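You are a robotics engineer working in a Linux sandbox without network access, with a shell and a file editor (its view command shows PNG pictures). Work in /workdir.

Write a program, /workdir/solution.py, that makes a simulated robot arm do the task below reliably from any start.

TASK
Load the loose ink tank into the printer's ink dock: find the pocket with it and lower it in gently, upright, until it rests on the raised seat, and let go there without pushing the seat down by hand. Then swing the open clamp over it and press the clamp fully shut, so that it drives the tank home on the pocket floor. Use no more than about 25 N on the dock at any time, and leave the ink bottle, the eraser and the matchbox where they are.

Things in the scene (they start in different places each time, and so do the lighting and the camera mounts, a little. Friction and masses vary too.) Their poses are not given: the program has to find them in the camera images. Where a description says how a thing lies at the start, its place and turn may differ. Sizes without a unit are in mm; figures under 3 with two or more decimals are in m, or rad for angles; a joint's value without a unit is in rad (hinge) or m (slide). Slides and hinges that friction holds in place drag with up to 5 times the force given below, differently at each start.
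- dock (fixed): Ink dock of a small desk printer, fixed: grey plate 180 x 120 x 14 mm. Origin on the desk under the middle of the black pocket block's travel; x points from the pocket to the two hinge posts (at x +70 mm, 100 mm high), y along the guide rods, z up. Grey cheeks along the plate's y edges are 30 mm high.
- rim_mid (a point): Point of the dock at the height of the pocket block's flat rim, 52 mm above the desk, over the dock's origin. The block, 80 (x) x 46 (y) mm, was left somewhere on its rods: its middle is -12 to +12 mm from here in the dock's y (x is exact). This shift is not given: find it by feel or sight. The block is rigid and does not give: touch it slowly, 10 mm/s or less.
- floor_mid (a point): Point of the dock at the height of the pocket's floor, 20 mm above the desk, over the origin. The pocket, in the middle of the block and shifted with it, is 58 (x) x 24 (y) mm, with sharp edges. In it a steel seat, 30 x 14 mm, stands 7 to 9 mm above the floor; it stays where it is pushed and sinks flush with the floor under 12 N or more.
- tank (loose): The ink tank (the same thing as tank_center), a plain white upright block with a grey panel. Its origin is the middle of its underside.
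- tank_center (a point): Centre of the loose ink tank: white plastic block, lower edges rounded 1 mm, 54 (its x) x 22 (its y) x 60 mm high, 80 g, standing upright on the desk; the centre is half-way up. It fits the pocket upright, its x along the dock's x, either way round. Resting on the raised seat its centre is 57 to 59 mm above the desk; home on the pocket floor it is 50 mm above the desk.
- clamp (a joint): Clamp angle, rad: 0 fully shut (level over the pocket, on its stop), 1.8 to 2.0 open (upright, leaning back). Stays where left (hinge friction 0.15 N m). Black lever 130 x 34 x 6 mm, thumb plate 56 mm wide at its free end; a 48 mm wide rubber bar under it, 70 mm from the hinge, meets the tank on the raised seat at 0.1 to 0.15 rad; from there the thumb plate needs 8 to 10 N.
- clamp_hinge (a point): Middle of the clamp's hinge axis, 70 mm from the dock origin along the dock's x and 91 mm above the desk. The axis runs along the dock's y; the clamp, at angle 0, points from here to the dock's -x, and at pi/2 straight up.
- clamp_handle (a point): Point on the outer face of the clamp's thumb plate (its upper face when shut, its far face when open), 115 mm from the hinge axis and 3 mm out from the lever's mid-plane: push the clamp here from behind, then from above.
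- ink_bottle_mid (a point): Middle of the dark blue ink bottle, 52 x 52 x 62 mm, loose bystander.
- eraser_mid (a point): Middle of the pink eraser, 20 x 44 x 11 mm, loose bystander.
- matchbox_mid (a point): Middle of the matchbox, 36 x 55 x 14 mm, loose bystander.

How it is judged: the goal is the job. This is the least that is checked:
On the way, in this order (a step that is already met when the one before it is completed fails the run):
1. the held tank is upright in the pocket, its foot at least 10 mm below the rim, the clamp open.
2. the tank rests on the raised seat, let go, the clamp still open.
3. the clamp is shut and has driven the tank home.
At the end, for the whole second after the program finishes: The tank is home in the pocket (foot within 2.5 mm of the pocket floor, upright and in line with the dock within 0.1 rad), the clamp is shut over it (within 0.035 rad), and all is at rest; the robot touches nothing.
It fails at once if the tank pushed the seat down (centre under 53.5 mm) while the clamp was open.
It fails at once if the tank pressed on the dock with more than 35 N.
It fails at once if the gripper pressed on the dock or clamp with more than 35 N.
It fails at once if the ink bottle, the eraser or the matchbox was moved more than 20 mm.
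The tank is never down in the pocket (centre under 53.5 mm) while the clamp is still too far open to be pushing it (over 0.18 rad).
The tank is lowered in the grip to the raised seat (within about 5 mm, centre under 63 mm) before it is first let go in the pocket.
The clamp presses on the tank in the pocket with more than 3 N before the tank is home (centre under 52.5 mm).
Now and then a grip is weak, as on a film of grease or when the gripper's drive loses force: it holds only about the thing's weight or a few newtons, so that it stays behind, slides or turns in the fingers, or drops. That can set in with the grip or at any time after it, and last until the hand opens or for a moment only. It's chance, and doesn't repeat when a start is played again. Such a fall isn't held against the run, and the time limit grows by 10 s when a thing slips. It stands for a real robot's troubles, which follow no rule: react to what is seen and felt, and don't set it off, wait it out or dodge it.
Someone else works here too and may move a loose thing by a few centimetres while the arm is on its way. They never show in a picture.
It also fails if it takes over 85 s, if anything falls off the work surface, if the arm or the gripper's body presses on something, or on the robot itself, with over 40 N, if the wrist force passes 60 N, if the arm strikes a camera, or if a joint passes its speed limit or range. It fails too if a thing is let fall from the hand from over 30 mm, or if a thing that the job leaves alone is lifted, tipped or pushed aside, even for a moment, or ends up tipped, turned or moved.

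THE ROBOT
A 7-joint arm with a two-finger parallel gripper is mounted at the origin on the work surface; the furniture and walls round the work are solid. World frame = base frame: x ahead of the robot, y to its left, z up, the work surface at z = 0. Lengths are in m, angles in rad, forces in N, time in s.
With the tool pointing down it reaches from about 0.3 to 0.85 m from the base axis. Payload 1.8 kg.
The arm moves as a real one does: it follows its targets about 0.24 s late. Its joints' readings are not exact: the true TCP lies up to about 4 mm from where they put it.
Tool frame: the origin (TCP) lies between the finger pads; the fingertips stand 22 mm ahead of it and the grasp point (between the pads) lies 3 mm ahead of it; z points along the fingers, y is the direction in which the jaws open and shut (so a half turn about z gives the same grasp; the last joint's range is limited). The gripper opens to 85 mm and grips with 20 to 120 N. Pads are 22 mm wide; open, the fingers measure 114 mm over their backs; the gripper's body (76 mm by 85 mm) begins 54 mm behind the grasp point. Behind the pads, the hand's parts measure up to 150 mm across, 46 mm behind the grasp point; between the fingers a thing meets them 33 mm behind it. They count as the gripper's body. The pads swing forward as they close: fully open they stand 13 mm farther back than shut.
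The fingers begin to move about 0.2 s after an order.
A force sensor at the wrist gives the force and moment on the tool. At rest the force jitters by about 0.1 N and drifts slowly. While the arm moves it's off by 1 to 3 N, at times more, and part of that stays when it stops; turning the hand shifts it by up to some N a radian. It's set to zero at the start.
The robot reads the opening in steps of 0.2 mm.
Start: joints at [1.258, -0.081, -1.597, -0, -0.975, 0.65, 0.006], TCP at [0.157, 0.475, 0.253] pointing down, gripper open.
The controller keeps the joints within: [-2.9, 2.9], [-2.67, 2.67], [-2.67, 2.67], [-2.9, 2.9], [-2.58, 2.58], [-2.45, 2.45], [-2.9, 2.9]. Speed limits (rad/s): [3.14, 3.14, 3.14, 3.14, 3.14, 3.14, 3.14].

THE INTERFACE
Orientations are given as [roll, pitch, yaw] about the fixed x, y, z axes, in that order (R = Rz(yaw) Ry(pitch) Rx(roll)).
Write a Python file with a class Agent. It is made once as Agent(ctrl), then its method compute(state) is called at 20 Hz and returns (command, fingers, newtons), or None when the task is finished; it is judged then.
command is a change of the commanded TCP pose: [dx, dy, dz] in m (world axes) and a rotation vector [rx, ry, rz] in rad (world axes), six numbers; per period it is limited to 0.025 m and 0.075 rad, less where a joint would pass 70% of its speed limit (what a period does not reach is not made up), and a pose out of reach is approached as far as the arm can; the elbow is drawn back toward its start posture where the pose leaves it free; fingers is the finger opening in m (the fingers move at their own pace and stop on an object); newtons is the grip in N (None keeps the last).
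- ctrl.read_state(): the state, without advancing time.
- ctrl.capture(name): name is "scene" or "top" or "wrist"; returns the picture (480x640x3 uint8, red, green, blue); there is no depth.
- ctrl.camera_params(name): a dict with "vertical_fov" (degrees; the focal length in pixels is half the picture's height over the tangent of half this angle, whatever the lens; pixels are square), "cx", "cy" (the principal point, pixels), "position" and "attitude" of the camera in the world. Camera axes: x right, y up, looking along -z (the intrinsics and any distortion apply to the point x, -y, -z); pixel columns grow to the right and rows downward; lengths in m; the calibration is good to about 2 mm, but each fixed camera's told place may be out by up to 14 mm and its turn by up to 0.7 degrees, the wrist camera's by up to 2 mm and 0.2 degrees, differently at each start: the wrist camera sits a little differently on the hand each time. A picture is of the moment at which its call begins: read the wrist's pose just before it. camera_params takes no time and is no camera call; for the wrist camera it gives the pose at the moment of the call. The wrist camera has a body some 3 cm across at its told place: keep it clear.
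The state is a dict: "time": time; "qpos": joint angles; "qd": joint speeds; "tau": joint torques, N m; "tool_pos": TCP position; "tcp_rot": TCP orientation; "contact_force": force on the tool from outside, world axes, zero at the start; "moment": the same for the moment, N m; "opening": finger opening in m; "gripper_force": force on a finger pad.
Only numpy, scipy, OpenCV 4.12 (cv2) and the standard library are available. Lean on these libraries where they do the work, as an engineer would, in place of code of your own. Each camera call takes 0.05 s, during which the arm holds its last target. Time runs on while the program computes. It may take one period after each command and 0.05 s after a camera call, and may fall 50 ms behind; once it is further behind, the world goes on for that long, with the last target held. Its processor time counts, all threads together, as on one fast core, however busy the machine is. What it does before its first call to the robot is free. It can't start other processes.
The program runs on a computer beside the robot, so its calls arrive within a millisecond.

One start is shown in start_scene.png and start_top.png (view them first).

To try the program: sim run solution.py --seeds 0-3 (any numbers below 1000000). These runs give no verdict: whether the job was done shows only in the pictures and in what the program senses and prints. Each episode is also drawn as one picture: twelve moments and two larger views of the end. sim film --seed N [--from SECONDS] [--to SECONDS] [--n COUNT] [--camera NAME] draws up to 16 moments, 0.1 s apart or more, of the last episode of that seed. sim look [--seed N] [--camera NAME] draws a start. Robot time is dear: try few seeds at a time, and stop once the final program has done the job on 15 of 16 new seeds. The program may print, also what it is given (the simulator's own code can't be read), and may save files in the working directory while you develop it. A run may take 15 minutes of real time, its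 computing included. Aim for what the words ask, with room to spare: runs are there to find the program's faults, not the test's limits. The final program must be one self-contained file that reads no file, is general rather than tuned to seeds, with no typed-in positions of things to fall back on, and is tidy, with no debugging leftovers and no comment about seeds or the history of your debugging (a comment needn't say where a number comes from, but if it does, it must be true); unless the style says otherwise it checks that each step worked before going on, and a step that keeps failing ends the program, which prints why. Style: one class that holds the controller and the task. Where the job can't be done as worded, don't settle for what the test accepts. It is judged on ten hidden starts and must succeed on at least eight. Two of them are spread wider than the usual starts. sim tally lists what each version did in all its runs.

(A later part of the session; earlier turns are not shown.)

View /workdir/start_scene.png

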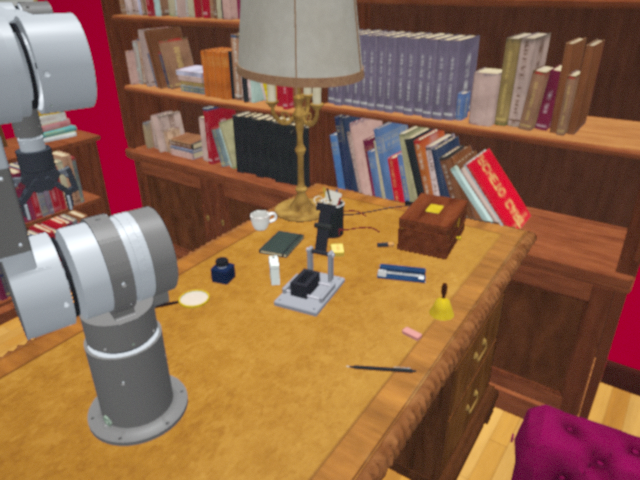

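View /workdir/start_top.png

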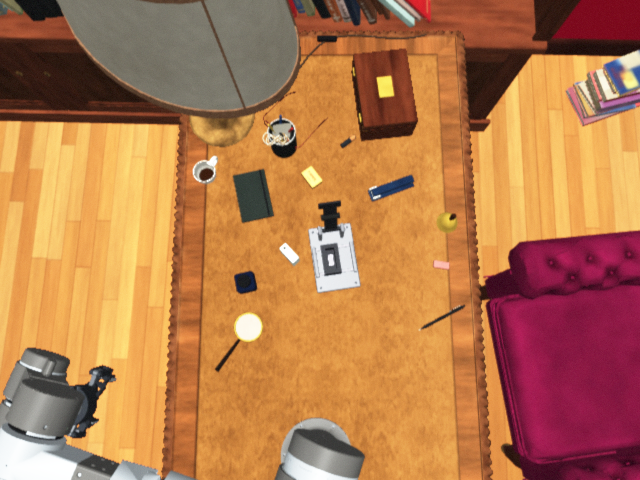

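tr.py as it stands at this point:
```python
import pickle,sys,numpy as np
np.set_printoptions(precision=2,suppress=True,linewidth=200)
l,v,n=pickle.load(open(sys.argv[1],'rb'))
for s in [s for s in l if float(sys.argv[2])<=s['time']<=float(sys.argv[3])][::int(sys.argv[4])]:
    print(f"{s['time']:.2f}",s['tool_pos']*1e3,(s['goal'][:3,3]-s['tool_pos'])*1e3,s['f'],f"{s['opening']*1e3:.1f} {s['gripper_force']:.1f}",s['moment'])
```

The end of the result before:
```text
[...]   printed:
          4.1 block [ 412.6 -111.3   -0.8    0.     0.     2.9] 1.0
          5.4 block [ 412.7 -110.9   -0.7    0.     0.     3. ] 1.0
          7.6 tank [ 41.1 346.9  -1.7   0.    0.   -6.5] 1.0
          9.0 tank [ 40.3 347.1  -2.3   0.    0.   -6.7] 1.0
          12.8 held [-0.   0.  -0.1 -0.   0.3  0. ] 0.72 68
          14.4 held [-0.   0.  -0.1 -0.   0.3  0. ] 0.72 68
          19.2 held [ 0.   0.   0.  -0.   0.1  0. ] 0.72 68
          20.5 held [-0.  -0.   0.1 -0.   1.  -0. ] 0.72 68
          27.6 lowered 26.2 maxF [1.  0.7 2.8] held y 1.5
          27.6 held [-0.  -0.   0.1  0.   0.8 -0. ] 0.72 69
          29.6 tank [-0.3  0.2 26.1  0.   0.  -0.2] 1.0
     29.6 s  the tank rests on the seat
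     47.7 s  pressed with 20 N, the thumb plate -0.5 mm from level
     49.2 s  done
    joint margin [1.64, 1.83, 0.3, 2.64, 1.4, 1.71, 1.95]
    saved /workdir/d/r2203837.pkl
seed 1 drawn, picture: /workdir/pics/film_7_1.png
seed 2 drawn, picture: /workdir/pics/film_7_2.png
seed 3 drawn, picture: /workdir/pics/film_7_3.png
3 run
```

View /workdir/pics/film_7_1.png

```bash
cd /workdir; cat > show2.py <<'E'
import pickle,sys,cv2,numpy as np
rows=[]
for f in sys.argv[1:]:
    l,v,n=pickle.load(open(f,'rb'))
    v=[x for x in v if x['name']=='wrist']
    rows.append(np.hstack([v[i]['image'][100:460,150:420,::-1] for i in (1,3,5,-5,-4,-2,-1)]))
cv2.imwrite('m.png',np.vstack(rows))
E
python3 show2.py d/r2203755.pkl d/r2203891.pkl d/r2203837.pkl; python3 tr.py d/r2203891.pkl 25.8 27.8 1;  python3 tr.py d/r2203891.pkl 32.5 48.6 6
```

View /workdir/m.png

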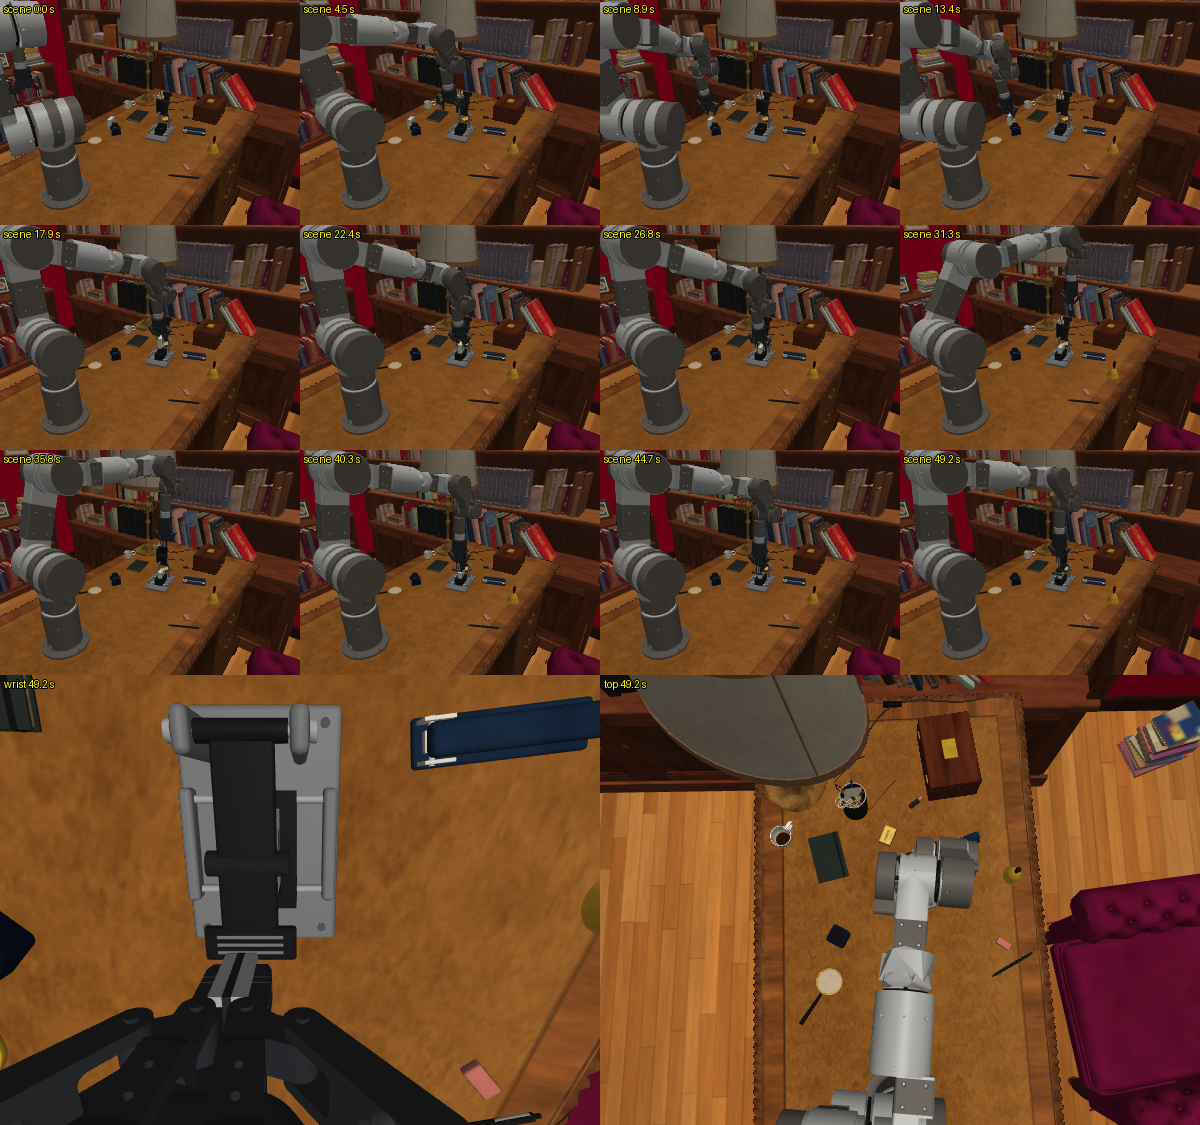

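```text
25.84 [494.47 -98.54  84.12] [-0.75  0.41 -1.54] [-0.04 -0.03  0.1 ] 20.9 68.4 [ 0.06  0.28 -0.03]
25.89 [494.47 -98.54  83.99] [-0.75  0.41 -1.54] [ 0.04 -0.06  0.08] 20.9 68.4 [ 0.05  0.27 -0.02]
25.94 [494.47 -98.54  83.87] [-0.76  0.4  -1.55] [-0.03 -0.14  0.15] 20.9 68.4 [ 0.09  0.28 -0.02]
25.99 [494.47 -98.54  83.75] [-0.75  0.4  -1.54] [ 0.06 -0.18  0.07] 20.9 68.4 [ 0.06  0.29 -0.04]
26.04 [494.47 -98.53  83.62] [-0.75  0.4  -1.54] [-0.06 -0.03  0.14] 20.9 68.4 [ 0.08  0.28 -0.02]
26.09 [494.47 -98.53  83.49] [-0.75  0.4  -1.54] [-0.03 -0.22  0.33] 20.9 68.4 [ 0.06  0.26 -0.04]
26.14 [494.47 -98.54  83.37] [-0.75  0.4  -1.55] [-0.07 -0.09  0.12] 20.9 68.4 [ 0.06  0.28 -0.03]
26.19 [494.47 -98.53  83.25] [-0.76  0.39 -1.54] [ 0.01 -0.17  0.13] 20.9 68.4 [ 0.07  0.29 -0.02]
26.24 [494.47 -98.52  83.12] [-0.75  0.39 -1.54] [-0.01 -0.14  0.15] 20.9 68.4 [ 0.08  0.28 -0.02]
26.29 [494.47 -98.52  83.  ] [-0.75  0.39 -1.54] [-0.07 -0.14  0.03] 20.9 68.4 [ 0.06  0.26 -0.03]
26.34 [494.47 -98.52  82.87] [-0.76  0.39 -1.55] [-0.06 -0.18  0.02] 20.9 68.4 [ 0.06  0.25 -0.03]
26.39 [494.47 -98.52  82.75] [-0.76  0.39 -1.54] [-0.09 -0.19  0.07] 20.9 68.4 [ 0.06  0.28 -0.04]
26.44 [494.47 -98.52  82.62] [-0.76  0.38 -1.54] [-0.01 -0.15  0.18] 20.9 68.4 [ 0.06  0.27 -0.03]
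26.49 [494.47 -98.52  82.49] [-0.76  0.38 -1.54] [-0.16 -0.14  0.13] 20.9 68.4 [ 0.04  0.28 -0.03]
26.54 [494.47 -98.51  82.37] [-0.76  0.38 -1.54] [-0.12 -0.25 -0.03] 20.9 68.4 [ 0.06  0.26 -0.03]
26.59 [494.48 -98.51  82.25] [-0.76  0.37 -1.55] [-0.05 -0.22  0.06] 20.9 68.4 [ 0.06  0.3  -0.03]
26.64 [494.47 -98.51  82.11] [-0.75  0.38 -1.54] [ 0.02 -0.27  0.07] 20.9 68.4 [ 0.06  0.25 -0.03]
26.69 [494.47 -98.5   81.99] [-0.76  0.37 -1.54] [-0.05 -0.2   0.11] 20.9 68.4 [ 0.06  0.27 -0.03]
26.74 [494.48 -98.5   81.88] [-0.76  0.37 -1.55] [-0.09 -0.32  0.13] 20.9 68.4 [ 0.06  0.26 -0.02]
26.79 [494.49 -98.51  81.76] [-0.77  0.37 -1.56] [-0.48 -0.25  1.49] 20.9 68.5 [ 0.04  0.28 -0.03]
26.84 [494.5  -98.51  81.75] [-0.78  0.37 -1.67] [-0.7 -0.2  1.6] 20.9 68.5 [ 0.05  0.34 -0.03]
26.89 [494.52 -98.51  81.75] [-0.81  0.38  0.4 ] [-1.    0.02  2.36] 20.9 68.6 [ 0.09  0.36 -0.03]
26.94 [494.54 -98.52  81.74] [-0.83  0.39  0.4 ] [-1.51  0.08  3.12] 20.9 68.7 [ 0.08  0.4  -0.04]
26.99 [494.55 -98.51  81.74] [-0.83  0.38  0.4 ] [-1.6   0.2   3.37] 20.9 68.7 [ 0.07  0.39 -0.03]
27.04 [494.54 -98.52  81.74] [-0.83  0.38  0.41] [-1.52  0.14  3.36] 20.9 68.7 [ 0.07  0.41 -0.02]
27.09 [494.54 -98.52  81.73] [-0.83  0.39  0.41] [-1.52  0.05  3.41] 20.9 68.7 [ 0.07  0.41 -0.03]
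27.19 [494.55 -98.51  81.74] [-0.83  0.38  0.41] [-1.46  0.11  3.39] 20.9 68.7 [ 0.08  0.41 -0.04]
27.24 [494.55 -98.52  81.74] [-0.83  0.39  0.41] [-1.54  0.13  3.37] 20.9 68.7 [ 0.09  0.42 -0.03]
27.29 [494.54 -98.52  81.73] [-0.83  0.38  0.41] [-1.51  0.14  3.51] 20.9 68.7 [ 0.08  0.4  -0.04]
27.34 [494.54 -98.52  81.73] [-0.82  0.38  0.41] [-1.5   0.1   3.41] 20.9 68.7 [ 0.09  0.4  -0.04]
27.39 [494.7  -98.52  81.57] [-0.99  0.38  0.57] [ 0.15 -0.1   0.77] 26.9 0.0 [ 0.04  0.2  -0.02]
27.44 [494.46 -98.52  81.5 ] [-0.74  0.38  0.64] [-0.48 -0.31  0.74] 34.2 0.0 [ 0.05  0.25 -0.02]
27.49 [494.76 -98.53  81.71] [-1.05  0.4   0.44] [ 0.28 -0.17  0.82] 37.0 0.0 [ 0.05  0.23 -0.03]
27.54 [494.7  -98.56  81.71] [-0.99  0.42  0.43] [-0.13 -0.2   0.98] 37.0 0.0 [ 0.05  0.22 -0.03]
27.59 [494.58 -98.5   81.55] [-0.86  0.37  0.6 ] [-0.11 -0.26  0.68] 37.0 0.0 [ 0.05  0.23 -0.03]
27.64 [494.56 -98.52  81.57] [-0.84  0.39  0.92] [-0.16 -0.2   0.72] 37.0 0.0 [ 0.04  0.26 -0.05]
27.69 [494.73 -98.55  81.8 ] [-1.02  0.41  1.7 ] [-0.02 -0.11  0.81] 37.0 0.0 [ 0.04  0.23 -0.02]
27.74 [494.86 -98.55  82.08] [-1.15  0.42  3.08] [0.02 0.23 0.88] 37.0 0.0 [ 0.05  0.23 -0.01]
27.79 [494.94 -98.59  82.34] [-1.22  0.45  5.07] [ 0.13 -0.18  0.72] 37.0 0.0 [ 0.06  0.22 -0.05]
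32.54 [ 643.67 -137.59  222.69] [ -0.72   0.3  -15.66] [-0.18  0.14  1.01] 0.0 0.0 [-0.01  0.   -0.04]
32.84 [ 643.6  -137.56  208.68] [-0.65  0.27 -3.94] [-0.32  0.34  0.83] 0.0 0.0 [-0.01 -0.01 -0.03]
33.14 [ 643.87 -137.64  206.21] [-0.92  0.34 -1.47] [ 0.18 -0.19  0.89] 0.0 0.0 [-0.02  0.01 -0.04]
33.44 [ 643.93 -137.64  205.75] [-2.49  0.73  0.16] [ 0.04 -0.05  0.  ] 0.0 0.0 [ 0.01  0.01 -0.04]
33.74 [ 640.93 -137.03  203.82] [-8.91  2.48  8.58] [ 0.05 -0.36 -0.92] 0.0 0.0 [-0.   -0.04 -0.03]
34.04 [ 632.14 -135.16  213.77] [-10.12   3.11   4.11] [ 0.32  0.03 -0.1 ] 0.0 0.0 [-0.01 -0.01 -0.03]
34.34 [ 621.77 -133.01  219.25] [-10.23   3.58   3.08] [ 0.02 -0.03  0.18] 0.0 0.0 [ 0.01 -0.01 -0.03]
34.64 [ 611.11 -130.8   223.59] [-10.43   4.08   2.1 ] [ 0.14 -0.02 -0.31] 0.0 0.0 [-0.01 -0.01 -0.04]
34.94 [ 600.96 -127.79  227.02] [-11.4    3.84   0.91] [ 1.35 -1.84 -0.87] 0.0 1.0 [-0.37 -0.34 -0.02]
35.24 [ 589.55 -124.4   229.14] [-11.27   3.28  -0.12] [ 2.1  -2.48 -0.71] 0.0 1.0 [-0.43 -0.3  -0.02]
35.54 [ 578.14 -121.43  230.04] [-11.19   3.14  -1.08] [ 1.61 -1.8  -0.46] 0.0 1.0 [-0.41 -0.32 -0.02]
35.84 [ 566.91 -118.3   229.9 ] [-11.23   2.83  -2.16] [ 2.01 -1.83 -0.01] 0.0 1.1 [-0.37 -0.36 -0.01]
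36.14 [ 555.6  -115.46  228.58] [-11.03   2.77  -3.2 ] [ 1.6  -1.25  0.15] 0.0 1.0 [-0.35 -0.33  0.  ]
36.44 [ 544.48 -112.67  226.13] [-10.71   2.69  -4.23] [ 1.64 -1.88  0.45] 0.0 1.0 [-0.3  -0.31 -0.01]
36.74 [ 533.61 -109.95  222.56] [-10.28   2.57  -5.22] [ 1.05 -1.17  1.86] 0.0 1.0 [-0.26 -0.26 -0.  ]
37.04 [ 523.15 -107.3   217.85] [-9.76  2.41 -6.12] [ 1.34 -0.57  2.46] 0.0 1.0 [-0.2  -0.17 -0.02]
37.34 [ 513.26 -104.78  212.05] [-9.23  2.22 -6.91] [0.93 0.01 2.45] 0.0 1.0 [-0.11 -0.13 -0.02]
37.64 [ 503.97 -102.43  205.34] [-8.62  2.05 -7.71] [ 0.57 -0.28  2.73] 0.0 1.0 [-0.06 -0.06 -0.03]
37.94 [ 495.38 -100.28  197.74] [-7.95  1.88 -8.47] [ 0.16 -0.27  3.09] 0.0 1.0 [-0.04 -0.01 -0.03]
38.24 [487.49 -98.3  189.3 ] [-7.13  1.67 -9.15] [-0.37 -0.1   3.04] -0.0 1.0 [ 0.    0.03 -0.02]
38.54 [480.54 -96.57 180.1 ] [-6.35  1.48 -9.74] [-0.15  0.62  2.3 ] -0.0 1.0 [ 0.02  0.07 -0.02]
38.84 [474.23 -94.98 170.18] [ -5.23   1.19 -10.21] [-0.11  0.05  1.88] -0.0 1.0 [ 0.02  0.05 -0.04]
39.14 [468.87 -93.65 159.76] [-3.67  0.81 -9.51] [1.3  0.2  1.52] -0.0 0.9 [ 0.01 -0.21 -0.04]
39.44 [465.33 -92.8  150.63] [-2.13  0.45 -6.79] [0.87 0.89 1.74] -0.0 0.9 [ 0.12 -0.05 -0.03]
39.74 [463.42 -92.36 144.45] [-1.28  0.28 -4.69] [-0.29  1.3   2.1 ] -0.0 0.9 [ 0.25  0.08 -0.02]
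40.04 [462.68 -92.39 140.77] [-1.13  0.46 -3.57] [-1.02  0.86  2.19] -0.0 0.9 [ 0.19  0.16 -0.04]
40.34 [462.33 -92.37 138.56] [-1.12  0.53 -2.98] [-0.85  0.76  2.06] -0.0 0.9 [ 0.14  0.22 -0.04]
40.64 [462.14 -92.36 137.2 ] [-1.16  0.57 -2.78] [-1.03  0.83  2.1 ] -0.0 0.9 [ 0.14  0.23 -0.03]
40.94 [461.97 -92.28 135.83] [-1.21  0.55 -2.56] [-0.96  0.18  1.87] -0.0 0.9 [ 0.04  0.23 -0.02]
41.24 [461.63 -92.19 134.13] [-1.08  0.51 -2.  ] [-0.79 -0.02  2.24] -0.0 0.9 [-0.01  0.21 -0.02]
41.54 [461.4  -92.14 132.92] [-1.05  0.51 -1.95] [-0.48 -0.21  2.06] -0.0 0.9 [-0.    0.18 -0.03]
41.84 [461.18 -92.09 131.76] [-1.01  0.5  -1.94] [-0.65  0.04  1.79] -0.0 0.9 [ 0.01  0.14 -0.02]
42.14 [460.98 -92.05 130.6 ] [-0.99  0.51 -1.94] [-0.69  0.04  1.91] -0.0 0.9 [ 0.01  0.12 -0.03]
42.44 [460.79 -92.   129.44] [-0.96  0.5  -1.93] [-0.39  0.09  2.04] -0.0 0.9 [ 0.01  0.11 -0.02]
42.74 [460.62 -91.96 128.28] [-0.94  0.49 -1.93] [-0.41  0.21  1.99] -0.0 0.9 [ 0.02  0.09 -0.02]
43.04 [460.57 -91.96 127.78] [-1.04  0.53 -2.59] [-1.24  0.35  6.8 ] -0.0 3.3 [ 0.09  0.29 -0.03]
43.34 [460.5  -91.93 127.17] [-1.1   0.54 -3.14] [-1.67  0.66  8.79] -0.0 4.3 [ 0.11  0.4  -0.02]
43.64 [460.35 -91.9  125.99] [-1.06  0.54 -3.12] [-1.53  0.65  8.9 ] -0.0 4.3 [ 0.13  0.39 -0.04]
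43.94 [460.2  -91.86 124.81] [-1.02  0.53 -3.11] [-1.51  0.55  8.73] -0.0 4.3 [ 0.13  0.4  -0.02]
44.24 [460.08 -91.83 123.65] [-0.99  0.52 -3.11] [-1.66  0.76  8.76] -0.0 4.3 [ 0.15  0.41 -0.03]
44.54 [459.95 -91.8  122.47] [-0.96  0.51 -3.1 ] [-1.82  0.63  8.7 ] -0.0 4.3 [ 0.17  0.41 -0.04]
44.84 [459.84 -91.78 121.3 ] [-0.92  0.5  -3.09] [-1.78  0.76  8.74] -0.0 4.3 [ 0.14  0.4  -0.04]
45.14 [459.75 -91.76 120.13] [-0.89  0.5  -3.08] [-1.78  0.84  8.85] -0.0 4.4 [ 0.14  0.42 -0.04]
45.44 [459.67 -91.73 118.96] [-0.86  0.49 -3.08] [-1.79  0.91  8.81] -0.0 4.4 [ 0.17  0.42 -0.04]
45.74 [459.59 -91.72 117.78] [-0.82  0.48 -3.07] [-1.73  0.68  8.66] -0.0 4.4 [ 0.18  0.42 -0.02]
46.04 [459.54 -91.7  116.62] [-0.8   0.47 -3.08] [-1.86  0.76  8.9 ] -0.0 4.4 [ 0.17  0.43 -0.04]
46.34 [459.48 -91.69 115.46] [-0.76  0.46 -3.09] [-1.9   0.9   8.77] -0.0 4.5 [ 0.17  0.43 -0.04]
46.64 [459.47 -91.68 114.78] [-0.75  0.46 -3.57] [-2.57  1.23 12.09] 0.0 6.1 [ 0.22  0.55 -0.03]
46.94 [459.49 -91.69 114.64] [-0.77  0.47 -4.61] [-3.75  1.51 17.42] 0.0 8.8 [ 0.29  0.82 -0.02]
47.24 [459.5  -91.69 114.56] [ 0.25  0.21 11.75] [-4.67  1.74 20.32] 0.0 10.2 [ 0.35  0.95 -0.04]
47.54 [458.07 -91.42 119.63] [ 1.75 -0.08 20.77] [-0.45  0.11 -0.5 ] 0.0 0.0 [-0.    0.01 -0.01]
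47.84 [460.61 -91.94 144.2 ] [-0.79  0.44 21.  ] [ 0.07 -0.15  0.14] 0.0 0.0 [ 0.   -0.   -0.02]
48.14 [461.15 -92.06 164.58] [-1.32  0.56  2.91] [ 0.35 -0.35 -0.06] 0.0 0.0 [-0.01  0.01 -0.03]
48.44 [460.4  -91.91 167.61] [-0.57  0.41 -0.11] [ 0.09  0.08 -0.35] 0.0 0.0 [-0.01  0.   -0.04]
```

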